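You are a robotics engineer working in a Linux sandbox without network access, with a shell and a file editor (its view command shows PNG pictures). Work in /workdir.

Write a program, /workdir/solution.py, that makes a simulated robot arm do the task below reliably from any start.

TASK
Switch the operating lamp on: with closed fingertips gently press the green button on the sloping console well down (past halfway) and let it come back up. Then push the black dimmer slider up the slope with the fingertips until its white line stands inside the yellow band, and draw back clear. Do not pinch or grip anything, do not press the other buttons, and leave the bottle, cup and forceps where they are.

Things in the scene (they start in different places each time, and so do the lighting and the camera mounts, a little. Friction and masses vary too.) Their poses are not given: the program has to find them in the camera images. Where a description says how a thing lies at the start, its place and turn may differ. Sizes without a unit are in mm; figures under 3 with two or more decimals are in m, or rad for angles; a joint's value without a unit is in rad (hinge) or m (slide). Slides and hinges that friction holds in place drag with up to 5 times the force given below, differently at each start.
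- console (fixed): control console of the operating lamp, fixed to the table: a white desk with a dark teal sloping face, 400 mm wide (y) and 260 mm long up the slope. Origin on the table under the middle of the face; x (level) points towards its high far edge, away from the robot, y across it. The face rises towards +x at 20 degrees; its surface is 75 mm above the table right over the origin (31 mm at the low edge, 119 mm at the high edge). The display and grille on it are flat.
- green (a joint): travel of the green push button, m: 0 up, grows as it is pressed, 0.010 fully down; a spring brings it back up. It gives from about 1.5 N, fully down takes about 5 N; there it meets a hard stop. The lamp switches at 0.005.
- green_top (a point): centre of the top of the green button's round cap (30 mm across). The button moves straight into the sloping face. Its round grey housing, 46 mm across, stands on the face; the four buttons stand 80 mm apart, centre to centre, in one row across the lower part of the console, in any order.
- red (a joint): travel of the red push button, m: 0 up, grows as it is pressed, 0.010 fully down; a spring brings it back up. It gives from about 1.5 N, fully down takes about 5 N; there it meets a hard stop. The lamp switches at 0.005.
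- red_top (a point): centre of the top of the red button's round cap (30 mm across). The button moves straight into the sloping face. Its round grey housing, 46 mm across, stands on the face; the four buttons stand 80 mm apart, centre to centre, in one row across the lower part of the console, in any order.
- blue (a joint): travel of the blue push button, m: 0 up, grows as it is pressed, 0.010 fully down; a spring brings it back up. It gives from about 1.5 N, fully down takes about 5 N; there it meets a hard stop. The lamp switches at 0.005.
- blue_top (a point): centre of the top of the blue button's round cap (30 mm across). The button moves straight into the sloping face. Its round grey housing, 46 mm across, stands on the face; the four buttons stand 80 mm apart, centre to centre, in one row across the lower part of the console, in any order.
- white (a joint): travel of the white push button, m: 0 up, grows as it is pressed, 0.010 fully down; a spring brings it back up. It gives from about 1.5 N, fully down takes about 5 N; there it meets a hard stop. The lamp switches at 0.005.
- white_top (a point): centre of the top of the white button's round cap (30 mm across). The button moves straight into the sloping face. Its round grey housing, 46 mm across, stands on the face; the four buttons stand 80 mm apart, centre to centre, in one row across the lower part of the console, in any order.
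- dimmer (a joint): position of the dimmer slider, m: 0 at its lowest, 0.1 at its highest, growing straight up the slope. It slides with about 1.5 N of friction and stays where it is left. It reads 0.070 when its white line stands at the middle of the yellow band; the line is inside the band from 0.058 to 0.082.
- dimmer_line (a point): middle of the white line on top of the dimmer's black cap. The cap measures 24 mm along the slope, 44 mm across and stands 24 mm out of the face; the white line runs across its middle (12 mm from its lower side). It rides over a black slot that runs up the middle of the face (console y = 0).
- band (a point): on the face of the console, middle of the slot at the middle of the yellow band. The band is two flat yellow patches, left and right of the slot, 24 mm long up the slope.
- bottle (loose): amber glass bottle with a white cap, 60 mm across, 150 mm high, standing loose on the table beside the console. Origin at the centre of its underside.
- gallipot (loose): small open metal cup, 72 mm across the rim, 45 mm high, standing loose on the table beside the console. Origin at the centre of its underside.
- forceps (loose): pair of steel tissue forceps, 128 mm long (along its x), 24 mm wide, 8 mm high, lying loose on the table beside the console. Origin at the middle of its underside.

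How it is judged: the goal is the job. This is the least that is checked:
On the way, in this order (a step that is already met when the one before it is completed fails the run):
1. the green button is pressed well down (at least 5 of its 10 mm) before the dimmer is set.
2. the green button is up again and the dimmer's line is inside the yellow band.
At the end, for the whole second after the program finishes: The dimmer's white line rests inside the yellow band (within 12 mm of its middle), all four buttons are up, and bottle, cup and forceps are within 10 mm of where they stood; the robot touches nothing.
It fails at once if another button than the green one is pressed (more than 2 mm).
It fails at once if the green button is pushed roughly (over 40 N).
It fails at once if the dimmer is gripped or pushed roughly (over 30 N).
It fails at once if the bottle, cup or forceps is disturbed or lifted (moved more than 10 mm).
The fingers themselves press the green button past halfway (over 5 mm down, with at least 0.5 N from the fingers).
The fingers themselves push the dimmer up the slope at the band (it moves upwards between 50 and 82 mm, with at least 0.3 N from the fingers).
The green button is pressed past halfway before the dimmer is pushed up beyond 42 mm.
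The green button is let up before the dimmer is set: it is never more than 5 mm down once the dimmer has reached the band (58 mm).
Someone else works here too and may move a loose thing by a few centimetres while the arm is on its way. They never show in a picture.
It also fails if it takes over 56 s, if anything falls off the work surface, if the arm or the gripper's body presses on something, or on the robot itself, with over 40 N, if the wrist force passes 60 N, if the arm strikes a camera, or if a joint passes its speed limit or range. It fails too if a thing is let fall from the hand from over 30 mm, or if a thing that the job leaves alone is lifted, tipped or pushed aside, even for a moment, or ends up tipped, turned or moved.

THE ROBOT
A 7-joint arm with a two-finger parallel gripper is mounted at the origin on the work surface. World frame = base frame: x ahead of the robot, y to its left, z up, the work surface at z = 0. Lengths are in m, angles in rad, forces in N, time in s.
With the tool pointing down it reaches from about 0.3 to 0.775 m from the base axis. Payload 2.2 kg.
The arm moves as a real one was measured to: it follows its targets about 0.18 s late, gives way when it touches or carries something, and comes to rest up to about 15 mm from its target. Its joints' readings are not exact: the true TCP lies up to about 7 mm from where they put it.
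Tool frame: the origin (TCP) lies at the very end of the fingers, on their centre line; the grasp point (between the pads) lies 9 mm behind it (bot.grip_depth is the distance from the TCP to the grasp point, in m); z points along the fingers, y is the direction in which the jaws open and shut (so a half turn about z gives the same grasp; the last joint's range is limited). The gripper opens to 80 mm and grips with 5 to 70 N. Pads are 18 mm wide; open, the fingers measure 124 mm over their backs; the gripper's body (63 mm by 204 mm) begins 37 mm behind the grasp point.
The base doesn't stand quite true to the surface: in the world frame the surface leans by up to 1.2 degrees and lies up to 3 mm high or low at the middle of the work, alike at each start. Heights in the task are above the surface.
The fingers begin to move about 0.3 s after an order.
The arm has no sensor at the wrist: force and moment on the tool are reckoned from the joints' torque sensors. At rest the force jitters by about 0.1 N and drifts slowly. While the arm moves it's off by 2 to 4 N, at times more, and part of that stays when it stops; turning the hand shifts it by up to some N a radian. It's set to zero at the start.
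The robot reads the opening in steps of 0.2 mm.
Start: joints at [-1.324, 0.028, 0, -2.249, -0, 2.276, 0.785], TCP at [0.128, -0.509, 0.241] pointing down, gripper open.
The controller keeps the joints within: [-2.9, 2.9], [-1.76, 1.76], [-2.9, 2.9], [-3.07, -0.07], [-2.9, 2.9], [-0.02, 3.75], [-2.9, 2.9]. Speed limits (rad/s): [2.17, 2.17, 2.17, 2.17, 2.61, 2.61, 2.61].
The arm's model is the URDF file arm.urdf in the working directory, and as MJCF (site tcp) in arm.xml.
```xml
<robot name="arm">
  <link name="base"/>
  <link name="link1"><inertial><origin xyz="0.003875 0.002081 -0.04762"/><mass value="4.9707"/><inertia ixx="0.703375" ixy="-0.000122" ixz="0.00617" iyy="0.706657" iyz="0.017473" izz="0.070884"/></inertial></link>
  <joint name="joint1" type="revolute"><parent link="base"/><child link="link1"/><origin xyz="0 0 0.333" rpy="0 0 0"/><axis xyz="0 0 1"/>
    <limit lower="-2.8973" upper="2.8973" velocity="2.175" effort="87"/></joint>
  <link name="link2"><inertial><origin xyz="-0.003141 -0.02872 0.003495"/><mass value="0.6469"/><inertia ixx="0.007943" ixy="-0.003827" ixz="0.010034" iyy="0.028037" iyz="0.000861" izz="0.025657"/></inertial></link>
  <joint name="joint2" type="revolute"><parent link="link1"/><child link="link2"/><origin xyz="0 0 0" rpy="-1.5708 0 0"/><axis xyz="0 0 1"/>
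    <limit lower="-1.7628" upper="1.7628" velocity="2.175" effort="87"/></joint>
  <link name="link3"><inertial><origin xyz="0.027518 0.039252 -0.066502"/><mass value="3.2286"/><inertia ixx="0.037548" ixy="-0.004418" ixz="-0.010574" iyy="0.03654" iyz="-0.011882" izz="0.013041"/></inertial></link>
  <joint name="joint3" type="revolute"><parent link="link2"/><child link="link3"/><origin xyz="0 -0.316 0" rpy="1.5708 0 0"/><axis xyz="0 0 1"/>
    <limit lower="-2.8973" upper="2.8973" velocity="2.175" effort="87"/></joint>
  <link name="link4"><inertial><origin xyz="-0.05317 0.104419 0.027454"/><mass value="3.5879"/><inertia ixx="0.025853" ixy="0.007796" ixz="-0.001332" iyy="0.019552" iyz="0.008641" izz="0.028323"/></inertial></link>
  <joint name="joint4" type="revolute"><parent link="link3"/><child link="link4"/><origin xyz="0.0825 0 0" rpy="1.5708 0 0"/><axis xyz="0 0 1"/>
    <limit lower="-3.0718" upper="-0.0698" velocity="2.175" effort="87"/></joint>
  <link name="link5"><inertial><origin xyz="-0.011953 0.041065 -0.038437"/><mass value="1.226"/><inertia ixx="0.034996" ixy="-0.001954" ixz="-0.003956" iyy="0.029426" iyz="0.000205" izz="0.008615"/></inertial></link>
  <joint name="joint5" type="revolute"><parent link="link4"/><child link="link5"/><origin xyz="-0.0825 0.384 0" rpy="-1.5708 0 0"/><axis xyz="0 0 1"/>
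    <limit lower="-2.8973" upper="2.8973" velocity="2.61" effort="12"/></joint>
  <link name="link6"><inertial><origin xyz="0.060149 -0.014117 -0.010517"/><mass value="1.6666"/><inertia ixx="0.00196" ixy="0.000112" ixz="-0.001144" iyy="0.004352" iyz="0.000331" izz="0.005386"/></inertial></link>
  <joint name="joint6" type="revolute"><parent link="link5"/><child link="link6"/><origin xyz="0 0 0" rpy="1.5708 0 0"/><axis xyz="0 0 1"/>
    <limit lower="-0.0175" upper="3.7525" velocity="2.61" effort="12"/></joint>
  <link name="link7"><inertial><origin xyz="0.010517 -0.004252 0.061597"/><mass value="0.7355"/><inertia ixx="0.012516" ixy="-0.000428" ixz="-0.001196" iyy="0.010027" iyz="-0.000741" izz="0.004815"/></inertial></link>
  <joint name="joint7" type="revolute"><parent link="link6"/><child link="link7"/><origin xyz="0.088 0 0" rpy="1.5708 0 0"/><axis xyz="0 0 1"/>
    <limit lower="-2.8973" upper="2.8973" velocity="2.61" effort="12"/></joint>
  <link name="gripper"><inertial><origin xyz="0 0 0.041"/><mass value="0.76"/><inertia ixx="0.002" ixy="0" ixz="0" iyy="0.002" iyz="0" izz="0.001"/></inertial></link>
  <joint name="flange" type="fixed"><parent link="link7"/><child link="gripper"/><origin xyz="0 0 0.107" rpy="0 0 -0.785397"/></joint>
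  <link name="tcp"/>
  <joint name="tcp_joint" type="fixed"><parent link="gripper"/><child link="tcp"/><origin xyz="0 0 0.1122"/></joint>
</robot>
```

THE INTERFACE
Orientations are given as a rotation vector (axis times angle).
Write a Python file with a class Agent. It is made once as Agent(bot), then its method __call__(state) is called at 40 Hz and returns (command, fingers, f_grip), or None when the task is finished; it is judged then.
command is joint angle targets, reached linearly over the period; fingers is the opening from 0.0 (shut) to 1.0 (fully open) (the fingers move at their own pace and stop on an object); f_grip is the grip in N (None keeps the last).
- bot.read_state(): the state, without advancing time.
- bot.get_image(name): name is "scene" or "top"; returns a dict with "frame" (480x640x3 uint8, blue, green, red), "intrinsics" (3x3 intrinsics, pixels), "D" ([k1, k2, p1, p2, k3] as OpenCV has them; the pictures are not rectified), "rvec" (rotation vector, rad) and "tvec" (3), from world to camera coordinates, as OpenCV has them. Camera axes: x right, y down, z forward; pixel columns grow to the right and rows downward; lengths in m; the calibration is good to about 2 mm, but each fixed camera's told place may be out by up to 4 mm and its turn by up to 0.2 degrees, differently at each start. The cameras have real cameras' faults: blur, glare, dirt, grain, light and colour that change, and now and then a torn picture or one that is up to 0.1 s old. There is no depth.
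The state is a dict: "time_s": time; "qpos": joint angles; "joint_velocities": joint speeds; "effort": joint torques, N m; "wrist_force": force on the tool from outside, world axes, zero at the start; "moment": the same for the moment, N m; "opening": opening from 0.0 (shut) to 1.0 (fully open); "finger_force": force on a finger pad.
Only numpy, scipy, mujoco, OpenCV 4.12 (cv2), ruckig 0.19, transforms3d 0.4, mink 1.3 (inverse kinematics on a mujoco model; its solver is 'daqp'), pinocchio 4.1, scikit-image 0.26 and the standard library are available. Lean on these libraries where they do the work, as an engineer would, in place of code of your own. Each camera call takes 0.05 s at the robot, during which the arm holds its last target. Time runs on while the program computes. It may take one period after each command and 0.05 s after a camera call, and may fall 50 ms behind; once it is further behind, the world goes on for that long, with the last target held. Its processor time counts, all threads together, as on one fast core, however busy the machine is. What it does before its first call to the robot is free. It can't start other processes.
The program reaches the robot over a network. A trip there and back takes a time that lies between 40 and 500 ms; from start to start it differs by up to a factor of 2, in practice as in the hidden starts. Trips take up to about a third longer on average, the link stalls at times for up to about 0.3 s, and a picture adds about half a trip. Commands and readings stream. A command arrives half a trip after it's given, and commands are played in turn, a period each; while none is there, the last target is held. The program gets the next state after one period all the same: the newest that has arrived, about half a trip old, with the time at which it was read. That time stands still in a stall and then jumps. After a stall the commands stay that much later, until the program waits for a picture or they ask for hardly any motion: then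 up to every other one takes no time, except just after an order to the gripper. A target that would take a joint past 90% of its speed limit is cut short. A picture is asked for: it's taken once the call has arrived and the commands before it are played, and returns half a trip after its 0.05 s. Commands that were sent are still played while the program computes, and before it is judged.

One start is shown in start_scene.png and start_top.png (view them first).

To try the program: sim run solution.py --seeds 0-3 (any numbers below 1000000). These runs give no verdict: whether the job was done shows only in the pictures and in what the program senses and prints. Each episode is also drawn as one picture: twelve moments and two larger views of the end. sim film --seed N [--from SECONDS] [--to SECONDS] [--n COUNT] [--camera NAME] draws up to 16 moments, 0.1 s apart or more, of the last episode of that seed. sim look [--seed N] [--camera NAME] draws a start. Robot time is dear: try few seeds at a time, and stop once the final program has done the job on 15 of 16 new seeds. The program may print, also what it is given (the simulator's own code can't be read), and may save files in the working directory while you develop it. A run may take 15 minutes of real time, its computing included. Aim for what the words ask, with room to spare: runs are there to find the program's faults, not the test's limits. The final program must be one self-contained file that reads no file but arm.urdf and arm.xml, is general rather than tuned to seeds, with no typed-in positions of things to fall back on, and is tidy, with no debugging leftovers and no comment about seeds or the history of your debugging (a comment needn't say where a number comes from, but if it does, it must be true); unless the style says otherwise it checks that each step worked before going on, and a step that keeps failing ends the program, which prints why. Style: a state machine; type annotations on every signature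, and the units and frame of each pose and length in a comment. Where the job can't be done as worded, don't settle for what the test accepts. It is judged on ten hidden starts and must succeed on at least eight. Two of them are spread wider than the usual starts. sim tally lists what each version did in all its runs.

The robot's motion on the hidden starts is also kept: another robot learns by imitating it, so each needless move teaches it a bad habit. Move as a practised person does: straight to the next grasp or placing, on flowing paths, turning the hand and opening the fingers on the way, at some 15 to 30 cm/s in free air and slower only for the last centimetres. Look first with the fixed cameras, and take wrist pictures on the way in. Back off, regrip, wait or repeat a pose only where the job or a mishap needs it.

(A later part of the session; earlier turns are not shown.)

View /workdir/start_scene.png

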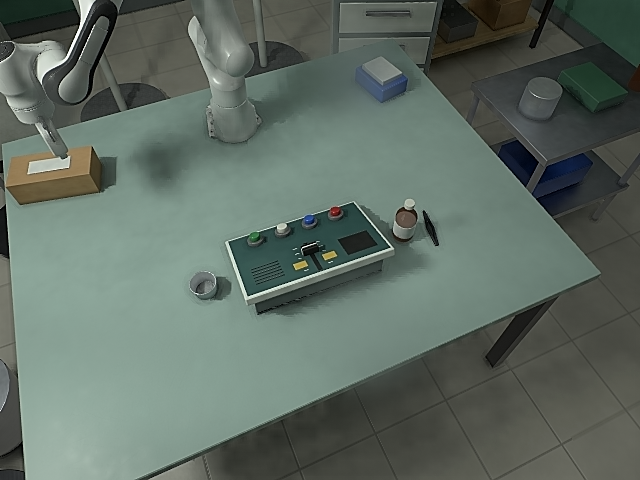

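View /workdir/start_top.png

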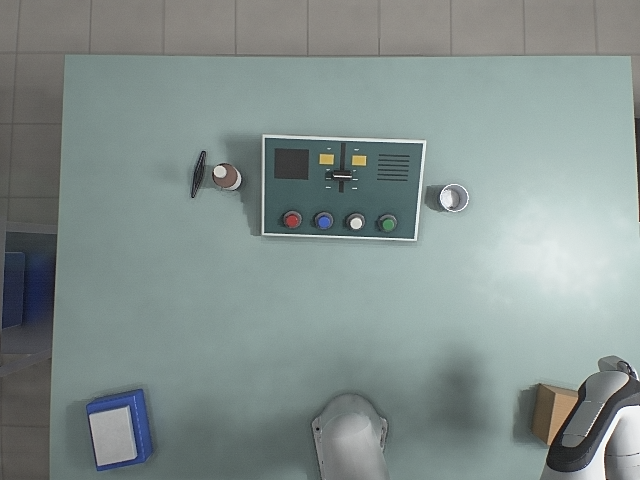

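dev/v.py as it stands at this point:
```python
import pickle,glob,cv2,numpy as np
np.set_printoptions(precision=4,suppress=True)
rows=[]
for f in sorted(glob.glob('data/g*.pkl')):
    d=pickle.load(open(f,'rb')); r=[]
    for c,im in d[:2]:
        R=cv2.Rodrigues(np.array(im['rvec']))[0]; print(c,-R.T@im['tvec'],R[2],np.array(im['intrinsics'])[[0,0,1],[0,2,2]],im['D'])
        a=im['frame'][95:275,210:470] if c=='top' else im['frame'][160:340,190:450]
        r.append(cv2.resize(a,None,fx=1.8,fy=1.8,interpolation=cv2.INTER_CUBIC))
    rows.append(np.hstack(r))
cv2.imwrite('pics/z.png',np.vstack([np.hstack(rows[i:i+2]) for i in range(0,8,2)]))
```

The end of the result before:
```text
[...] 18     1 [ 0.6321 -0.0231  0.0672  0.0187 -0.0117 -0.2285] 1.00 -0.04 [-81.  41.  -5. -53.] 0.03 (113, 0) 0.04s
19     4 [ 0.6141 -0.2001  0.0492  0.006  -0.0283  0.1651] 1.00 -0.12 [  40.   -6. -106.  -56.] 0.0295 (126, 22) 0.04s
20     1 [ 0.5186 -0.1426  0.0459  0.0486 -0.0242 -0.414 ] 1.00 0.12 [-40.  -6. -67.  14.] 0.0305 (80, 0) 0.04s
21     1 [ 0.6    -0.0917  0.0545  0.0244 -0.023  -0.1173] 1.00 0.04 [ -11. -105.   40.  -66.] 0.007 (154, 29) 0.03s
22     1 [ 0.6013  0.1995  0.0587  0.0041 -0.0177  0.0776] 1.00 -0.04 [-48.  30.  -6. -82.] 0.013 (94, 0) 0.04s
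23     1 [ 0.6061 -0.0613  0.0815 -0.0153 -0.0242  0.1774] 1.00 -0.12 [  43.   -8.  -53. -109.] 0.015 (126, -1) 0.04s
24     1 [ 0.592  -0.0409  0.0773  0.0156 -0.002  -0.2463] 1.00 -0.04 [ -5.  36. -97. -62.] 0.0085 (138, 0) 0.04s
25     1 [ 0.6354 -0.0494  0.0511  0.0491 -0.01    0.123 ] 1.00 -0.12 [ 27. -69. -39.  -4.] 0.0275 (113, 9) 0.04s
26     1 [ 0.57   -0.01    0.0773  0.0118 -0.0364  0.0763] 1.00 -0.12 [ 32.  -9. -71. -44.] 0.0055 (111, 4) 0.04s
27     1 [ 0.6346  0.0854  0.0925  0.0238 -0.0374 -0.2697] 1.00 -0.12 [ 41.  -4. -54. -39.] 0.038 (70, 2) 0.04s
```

```bash
cd /workdir; cat dev/p1.py > dev/id.py; cat >> dev/id.py <<'E'
import pickle
from scipy.spatial.transform import Slerp
class Agent:
    def __init__(s,bot):
        s.bot=bot; s.m=mujoco.MjModel.from_xml_path('arm.xml'); s.d=mujoco.MjData(s.m); s.g=None; s.log=[]
    def fk(s,q):
        s.d.qpos[:]=q; mujoco.mj_kinematics(s.m,s.d); mujoco.mj_comPos(s.m,s.d); J=np.zeros((6,7)); mujoco.mj_jacSite(s.m,s.d,J[:3],J[3:],0)
        return s.d.site_xpos[0].copy(),s.d.site_xmat[0].reshape(3,3).copy(),J
    def ik(s,p,R):
        for _ in range(3):
            a,b,J=s.fk(s.q); s.q=s.q+np.linalg.pinv(J)@np.r_[p-a,Rotation.from_matrix(R@b.T).as_rotvec()]
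        return s.q
    def mv(s,p,R,T,hold=0):
        a,b,_=s.fk(s.q); sl=Slerp([0,1],Rotation.from_matrix([b,R]))
        for t in np.linspace(0,1,int(T*40)):
            u=t*t*(3-2*t); yield s.ik(a+(p-a)*u,sl(u).as_matrix())
        for _ in range(int(hold*40)): yield s.q
    def run(s,st):
        s.q=np.array(st['qpos']); ps=[locate_console(Picture(s.bot.get_image(c))) for c in('top','scene')]
        f=s.f=face_pose(np.mean(ps,0)); R=f.axes@np.diag([1,-1,-1])
        yield from s.mv(f.to_world([-.08,.04,.11]),R,3,1)
        yield from s.mv(f.to_world([-.08,.04,.06]),R,1.5,.7)
        yield from s.mv(f.to_world([-.08,.04,.10]),R,.6,.7)
        yield from s.mv(f.to_world([-.03,0,.07]),R,1,.7)
        yield from s.mv(f.to_world([.055,0,.07]),R,2,.7)
        yield from s.mv(f.to_world([-.08,.04,.07]),R,1,.7)
    def __call__(s,st):
        if s.g is None: s.g=s.run(st)
        q=next(s.g,None)
        if q is None:
            pickle.dump((s.log,s.f.origin,s.f.axes),open('data/id.pkl','wb')); return None
        s.log.append((dict(st),q.copy())); return q,0.,20.
E
sim run dev/id.py --seeds 0; python -c "import matplotlib; print(matplotlib.__version__)"
```

```text
seed 0: ran (15.3 s)
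  peaks (forces smoothed over 0.04 s; joint_speed as a share of its limit): {'wrist_N': 1.15, 'joint_speed': 0.56}
seed 0 drawn, picture: /workdir/pics/film_9_0.png
1 run
Traceback (most recent call last):
  File "<string>", line 1, in <module>
    import matplotlib; print(matplotlib.__version__)
    ^^^^^^^^^^^^^^^^^
ModuleNotFoundError: No module named 'matplotlib'
```

```bash
cd /workdir; cat > dev/plot.py <<'E'
import numpy as np,cv2
COL=[(0,0,220),(0,150,0),(220,0,0),(0,150,220),(200,0,200),(150,150,0),(0,0,0)]
def plot(t,panels,fn='pics/z.png',W=1500,H=240):
    out=[]
    for name,Y,*lim in panels:
        Y=np.asarray(Y).reshape(len(t),-1); im=np.full((H,W,3),255,np.uint8); lo,hi=lim[0] if lim else (Y.min(),Y.max())
        fx=lambda x:(50+(x-t[0])/(t[-1]-t[0])*(W-60)); fy=lambda y:H-10-(y-lo)/(hi-lo+1e-9)*(H-20)
        st=10**np.floor(np.log10(hi-lo+1e-9)); st=st/5 if (hi-lo)/st<2 else st/2 if (hi-lo)/st<5 else st
        for y in np.arange(np.ceil(lo/st)*st,hi+1e-9,st):
            cv2.line(im,(50,int(fy(y))),(W,int(fy(y))),(220,)*3); cv2.putText(im,'%.4g'%round(y,6),(2,int(fy(y))+4),0,.4,(0,0,0))
        for x in np.arange(np.ceil(t[0]),t[-1]):
            cv2.line(im,(int(fx(x)),0),(int(fx(x)),H),(220,)*3); cv2.putText(im,'%d'%x,(int(fx(x)),H-2),0,.4,(0,0,0))
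        for k in range(Y.shape[1]): cv2.polylines(im,[np.c_[fx(t),fy(Y[:,k]).clip(-5,H+5)].astype(np.int32)],False,COL[k%7],1,cv2.LINE_AA)
        cv2.putText(im,name,(60,15),0,.5,(0,0,0)); im[-1]=0; out.append(im)
    cv2.imwrite(fn,np.vstack(out))
E
cat > dev/an.py <<'E'
import pickle,numpy as np,mujoco
from plot import plot
np.set_printoptions(precision=3,suppress=True,linewidth=170)
log,o,A=pickle.load(open('data/id.pkl','rb')); m=mujoco.MjModel.from_xml_path('arm.xml'); d=mujoco.MjData(m)
def fk(q):
    d.qpos[:]=q; d.qvel[:]=0; mujoco.mj_forward(m,d); return (d.site_xpos[0]-o)@A, d.qfrc_bias.copy()
t=np.arange(len(log))*.025; ts=np.array([s['time_s'] for s,_ in log]); q=np.array([s['qpos'] for s,_ in log]); c=np.array([x for _,x in log])
P=np.array([fk(x)[0] for x in q])*1e3; C=np.array([fk(x)[0] for x in c])*1e3; G=np.array([fk(x)[1] for x in q]); E=np.array([s['effort'] for s,_ in log]); F=np.array([s['wrist_force'] for s,_ in log])@A
plot(t,[('pos',np.c_[P,C],(-100,130)),('err',P-C,(-25,25)),('qerr mrad',(c-q)*1e3,(-50,50)),('eff-g',E-G,(-3,3)),('F',F,(-6,6)),('dt',ts-t)])
for k in (155,240,295,360,470,535): print(c[k]-q[k],E[k]-G[k],P[k]-C[k])
E
python dev/an.py
```

View /workdir/pics/z.png

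View /workdir/pics/film_9_0.png

```text
[ 0.016  0.016 -0.019  0.017 -0.031  0.003  0.033] [ 0.953 -1.02  -0.327  4.941 -0.623  2.019  0.773] [-5.142 -1.954  1.858]
[ 0.016  0.018 -0.02   0.02  -0.033  0.016  0.034] [ 0.738 -1.257 -0.463  4.034 -0.663  1.644  0.715] [-5.463 -2.089  3.107]
[-0.018 -0.032  0.016 -0.028  0.036  0.001 -0.044] [-0.84  -2.651  0.829  0.517  1.182  0.646 -0.468] [ 4.929  4.776 -5.78 ]
[-0.003  0.017 -0.001  0.02   0.006 -0.007 -0.034] [ 0.343 -0.632  0.832  4.125  0.252  1.226 -0.311] [-5.421  3.282  3.154]
[-0.009  0.02   0.012  0.023  0.03  -0.012 -0.046] [-0.085 -1.133  1.607  4.113  1.201  1.149 -0.322] [-5.174  0.09   2.487]
[ 0.016 -0.033 -0.023 -0.027 -0.025  0.021  0.036] [ 0.997 -3.256 -0.043  1.809 -0.678  1.928  0.695] [ 4.027  1.726 -7.526]
```

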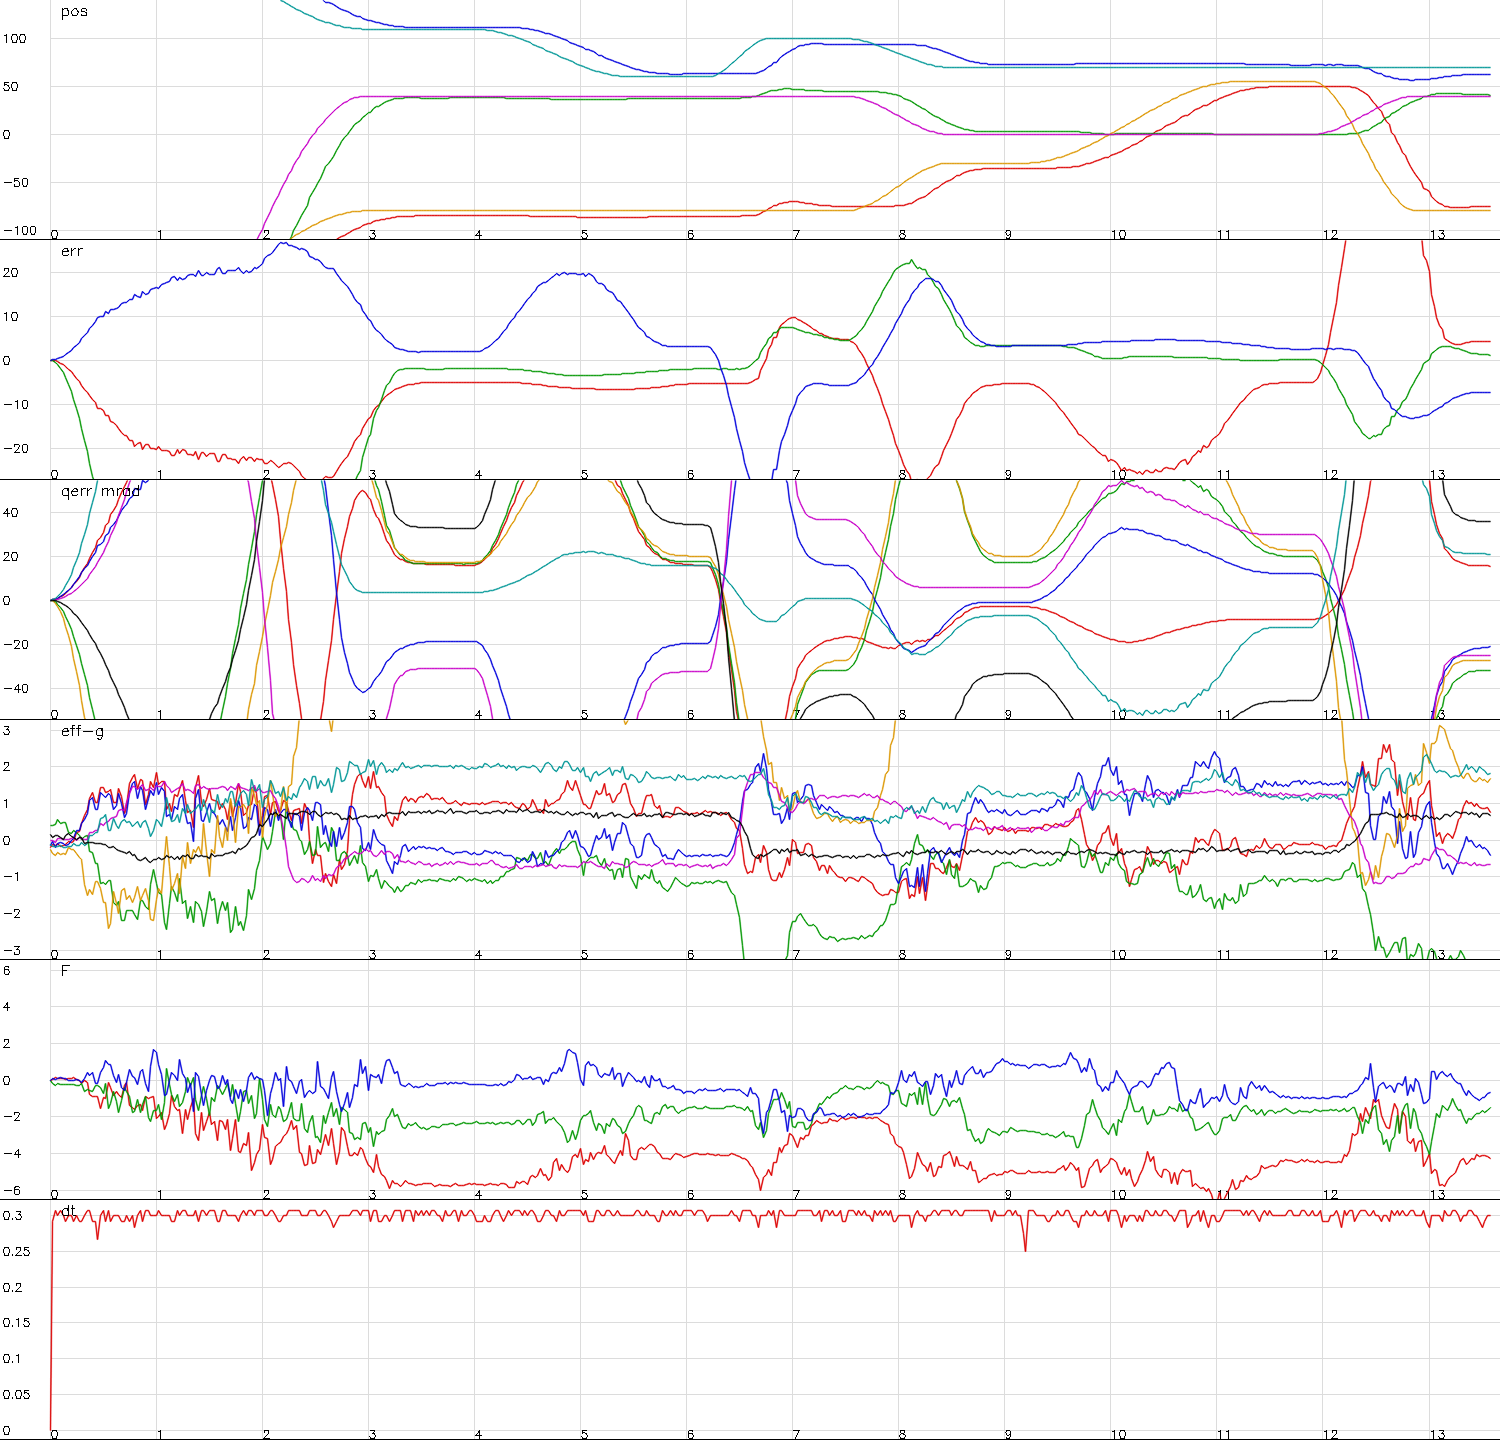

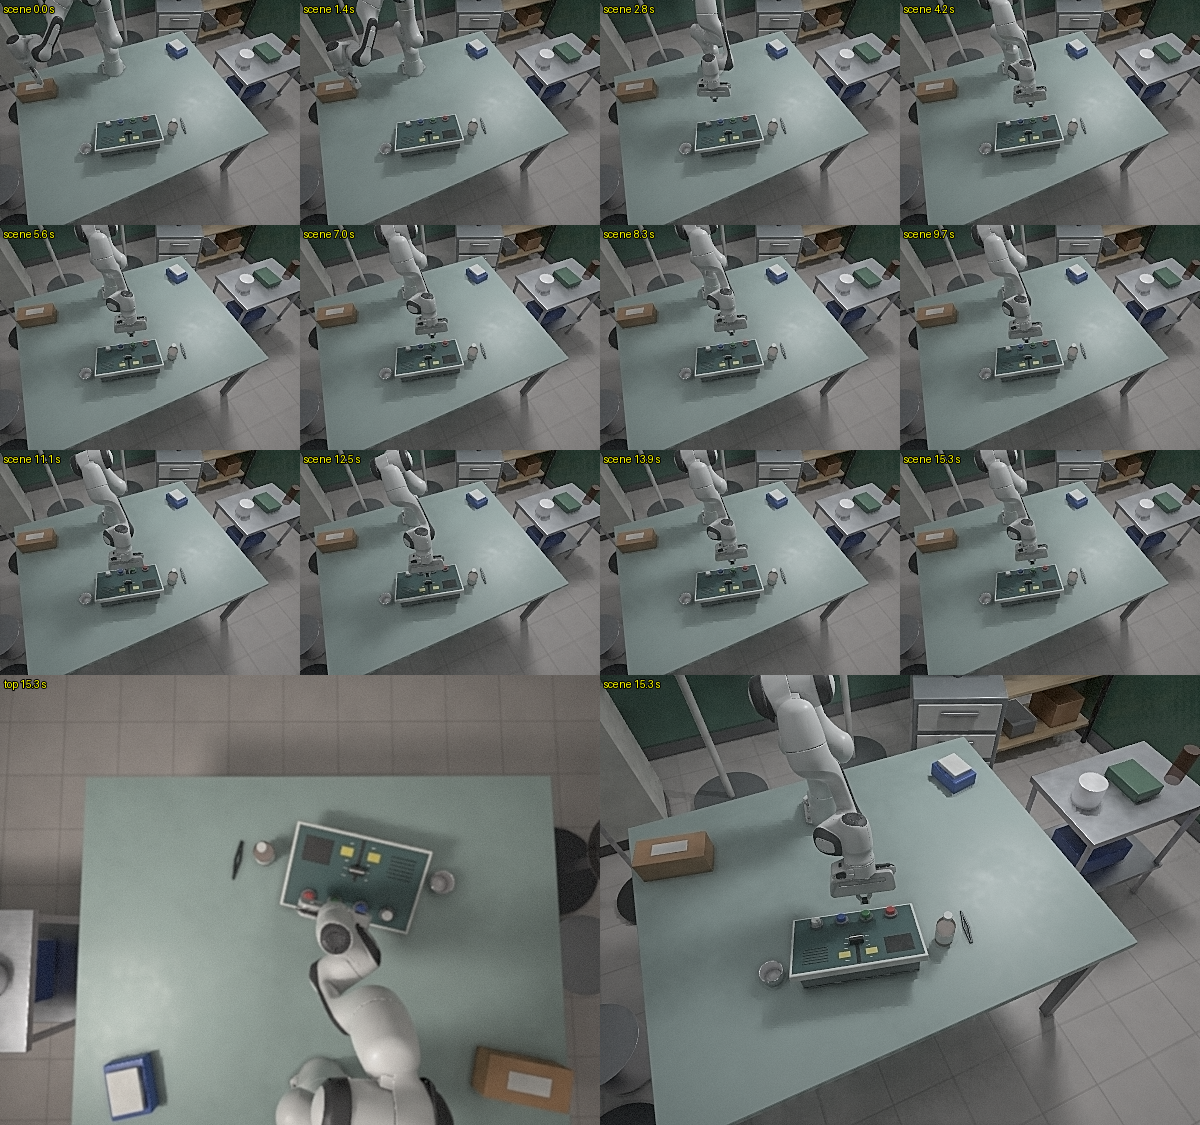

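```bash
cd /workdir; cat >> dev/an.py <<'E'
def jac(q):
    fk(q); J=np.zeros((6,7)); mujoco.mj_jacSite(m,d,J[:3],J[3:],0); return J
V=np.array([s['joint_velocities'] for s,_ in log])
for k in (155,240,295,360,470,535): print(q[k])
from scipy.optimize import least_squares
Js=np.array([jac(x) for x in q])
def tau(x,D,flange=0):
    cd=np.array([np.interp(ts-.3-D,t,c[:,j]) for j in range(7)]).T; e=cd-q
    J=Js
    Kx=np.r_[[x[7]]*3,[x[8]]*3]; Dx=np.r_[[x[16]]*3,[x[17]]*3]
    return x[:7]*e+np.einsum('nij,ni->nj',J,Kx*np.einsum('nij,nj->ni',J,e))-x[9:16]*V-np.einsum('nij,ni->nj',J,Dx*np.einsum('nij,nj->ni',J,V))
x0=np.r_[40,30,50,25,35,25,10,400,15,4,6,5,5,3,2,1,37,2.]
for kx in (400,750):
  x0[7]=kx
  for k in (155,240,295,360,470,535): print(kx,tau(x0,.12)[k])
mov=(abs(V)>.015)&(t[:,None]>.5)
def res(x):
    xx=x[:18].copy(); xx[0]=40
    return ((tau(xx,x[18])-x[19:26]*np.sign(V)-x[26:33])*mov).ravel()
r=least_squares(res,np.r_[x0,.12,[.5]*7,[0]*7],loss='soft_l1',f_scale=.2,x_scale='jac'); x=r.x; x[0]=40
print(x[:9],x[9:18],x[18],x[19:26],x[26:],np.median(abs(r.fun[r.fun!=0])))
T=tau(x,x[18]); plot(t,[('j%d'%j,np.c_[T[:,j],V[:,j]*5],(-3,3)) for j in range(7)],H=200)
E
python dev/an.py
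```

View /workdir/pics/z.png

```text
[ 0.016  0.016 -0.019  0.017 -0.031  0.003  0.033] [ 0.953 -1.02  -0.327  4.941 -0.623  2.019  0.773] [-5.142 -1.954  1.858]
[ 0.016  0.018 -0.02   0.02  -0.033  0.016  0.034] [ 0.738 -1.257 -0.463  4.034 -0.663  1.644  0.715] [-5.463 -2.089  3.107]
[-0.018 -0.032  0.016 -0.028  0.036  0.001 -0.044] [-0.84  -2.651  0.829  0.517  1.182  0.646 -0.468] [ 4.929  4.776 -5.78 ]
[-0.003  0.017 -0.001  0.02   0.006 -0.007 -0.034] [ 0.343 -0.632  0.832  4.125  0.252  1.226 -0.311] [-5.421  3.282  3.154]
[-0.009  0.02   0.012  0.023  0.03  -0.012 -0.046] [-0.085 -1.133  1.607  4.113  1.201  1.149 -0.322] [-5.174  0.09   2.487]
[ 0.016 -0.033 -0.023 -0.027 -0.025  0.021  0.036] [ 0.997 -3.256 -0.043  1.809 -0.678  1.928  0.695] [ 4.027  1.726 -7.526]
[-0.777  0.09   0.636 -2.599 -0.579  2.987  1.422]
[-0.587  0.274  0.39  -2.475 -0.991  3.006  1.758]
[-0.705  0.18   0.546 -2.529 -0.756  2.995  1.584]
[-0.748  0.29   0.51  -2.402 -0.756  2.961  1.487]
[-0.752  0.416  0.563 -2.137 -0.676  2.788  1.372]
[-0.602  0.288  0.416 -2.455 -0.923  2.997  1.692]
400 [ 0.742  0.159 -0.785  1.697 -0.937  0.64   0.451]
400 [ 0.785  0.128 -0.689  1.813 -0.972  0.941  0.446]
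400 [-1.118 -1.462  0.314 -1.252  1.065 -0.37  -0.622]
400 [-0.679  0.144 -0.659  1.517  0.037 -0.114 -0.617]
400 [-0.263  0.561  0.755  1.299  0.993 -0.018 -0.609]
400 [ 0.477 -1.557 -1.095 -1.034 -0.89   0.562  0.444]
750 [ 0.928 -0.091 -0.572  2.68  -0.909  1.004  0.451]
750 [ 0.977 -0.139 -0.438  2.832 -0.902  1.232  0.446]
750 [-1.732 -1.787 -0.298 -1.852  1.063 -0.689 -0.622]
750 [-1.411 -0.17  -1.389  2.507  0.135 -0.041 -0.617]
750 [-0.38   0.367  0.685  2.108  1.     0.235 -0.609]
750 [ 0.332 -2.046 -1.172 -1.441 -0.931  0.488  0.444]
[40.     7.846 14.768  3.597  0.186  6.683 -1.047 17.206  1.661] [ 4.481  1.418  1.965  1.279  0.027  0.571 -0.098 -2.291  0.077] 0.21523304944629051 [ 0.559  0.158  0.212  0.067 -0.001  0.087 -0.017] [ 0.002 -0.042  0.018  0.012  0.004  0.053 -0.003] 0.022606359276687697
```

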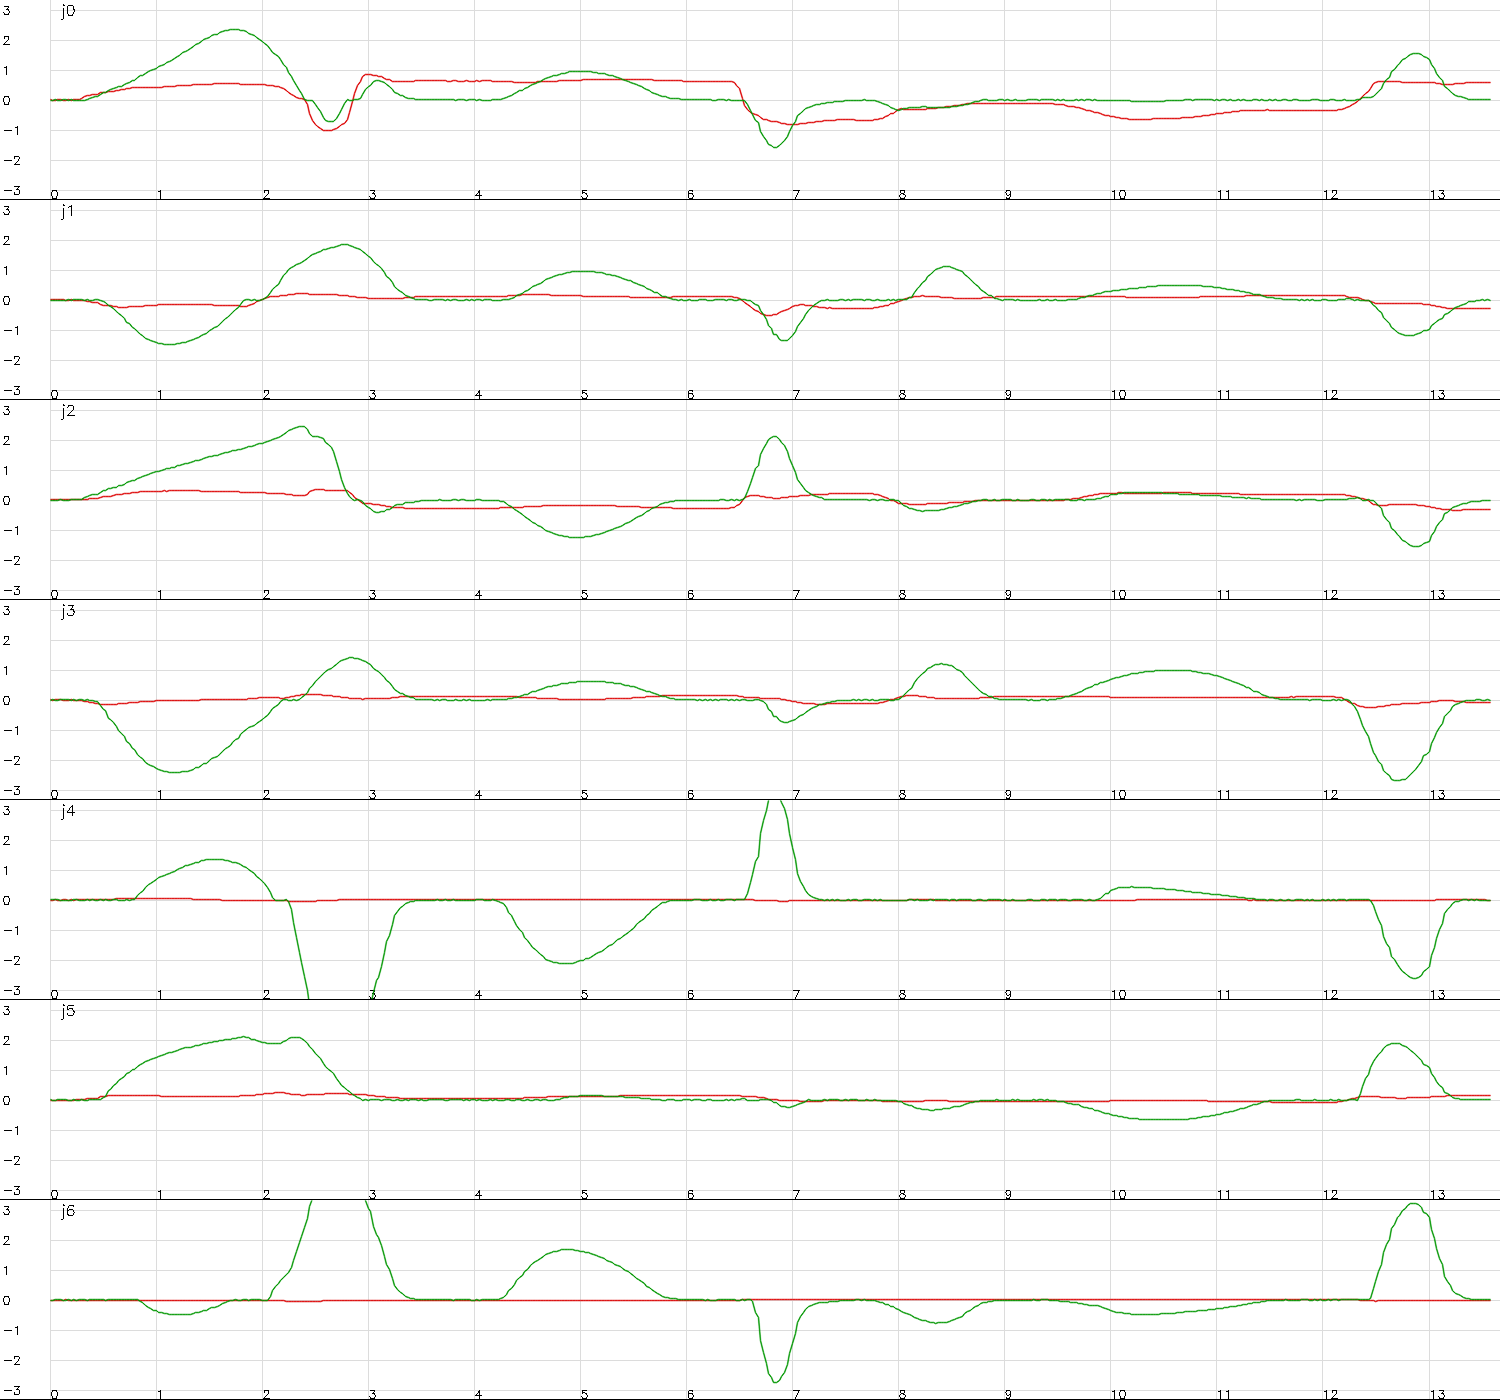

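```bash
cd /workdir; cat > dev/fit.py <<'E'
import pickle,numpy as np,mujoco
from plot import plot
from scipy.optimize import least_squares
from multiprocessing import Pool
np.set_printoptions(precision=3,suppress=True,linewidth=170)
log,o,A=pickle.load(open('data/id.pkl','rb')); m=mujoco.MjModel.from_xml_path('arm.xml'); d=mujoco.MjData(m)
m.opt.timestep=1/240; m.opt.gravity[:]=0; m.opt.integrator=3; m.dof_solimp[:,:2]=[.99,.999]; m.dof_solref[:,0]=.009
t=np.arange(len(log))*.025; ts=np.array([s['time_s'] for s,_ in log])-.3; ts[0]=0; q=np.array([s['qpos'] for s,_ in log]); c=np.array([x for _,x in log])
def pos(Q):
    r=[]
    for x in Q: d.qpos[:]=x; mujoco.mj_kinematics(m,d); r.append((d.site_xpos[0]-o)@A)
    return np.array(r)*1e3
P=pos(q)
x0=np.r_[40,30,50,25,35,25,10, 500,15, 4,6,5,5,3,2,1, 37,2., .8,.9,.6,1.4,1,.6,.5, .15]
def sim(l):
    x=x0*np.exp(l); mujoco.mj_resetData(m,d); d.qpos[:]=q[0]; m.dof_damping[:]=x[9:16]; m.dof_frictionloss[:]=x[18:25]
    T=np.arange(0,t[-1]+.1,m.opt.timestep); cd=np.array([np.interp(T-x[25],t,c[:,j]) for j in range(7)]).T; J=np.zeros((6,7)); out=np.zeros((len(T),7))
    Kx=np.repeat(x[7:9],3); Dx=np.repeat(x[16:18],3)
    for i in range(len(T)):
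        mujoco.mj_step1(m,d); mujoco.mj_jacSite(m,d,J[:3],J[3:],0) if SITE else mujoco.mj_jacBody(m,d,J[:3],J[3:],8); e=cd[i]-d.qpos
        d.qfrc_applied[:]=x[:7]*e+J.T@(Kx*(J@e)-Dx*(J@d.qvel))+d.qfrc_bias; mujoco.mj_step2(m,d); out[i]=d.qpos
    return np.array([np.interp(ts,T,out[:,j]) for j in range(7)]).T
def res(l):
    Q=sim(l); return np.r_[(Q-q).ravel()*300,(pos(Q)-P).ravel(),l*6]
for SITE in (0,1):
  with Pool(4) as p:
    def jac(l):
        r=p.map(res,[l]+[l+.01*e for e in np.eye(len(l))]); return (np.array(r[1:])-r[0]).T/.01
    r=least_squares(res,np.zeros(len(x0)),jac,max_nfev=10,loss='soft_l1'); x=x0*np.exp(r.x); print(SITE,r.cost,x[:9],x[9:18],x[18:]); Q=sim(r.x)
    print((Q-q).std(0),(pos(Q)-P).std(0))
plot(t,[('q',(Q-q)*1e3),('p',pos(Q)-P)])
E
OMP_NUM_THREADS=1 OPENBLAS_NUM_THREADS=1 python dev/fit.py
```

```text
0 2659.6864419763733 [ 55.342  29.031  58.027  27.912  32.264  41.693  10.427 389.258  10.764] [ 8.875  7.755  8.679  8.798  3.745  6.151  1.336 35.307  1.77 ] [0.988 0.593 0.836 1.104 0.948 0.528 0.573 0.185]
[0.001 0.004 0.001 0.003 0.003 0.003 0.005] [1.036 0.727 1.032]
1 2902.68688018816 [ 41.568  32.851  49.675  25.43   34.614  51.168  10.877 299.06   11.124] [ 6.825  8.058  7.139  7.222  4.003  7.926  1.45  27.924  2.013] [0.78  0.567 0.703 1.074 1.014 0.669 0.58  0.184]
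[0.001 0.004 0.001 0.003 0.004 0.004 0.005] [1.065 1.27  1.004]
```

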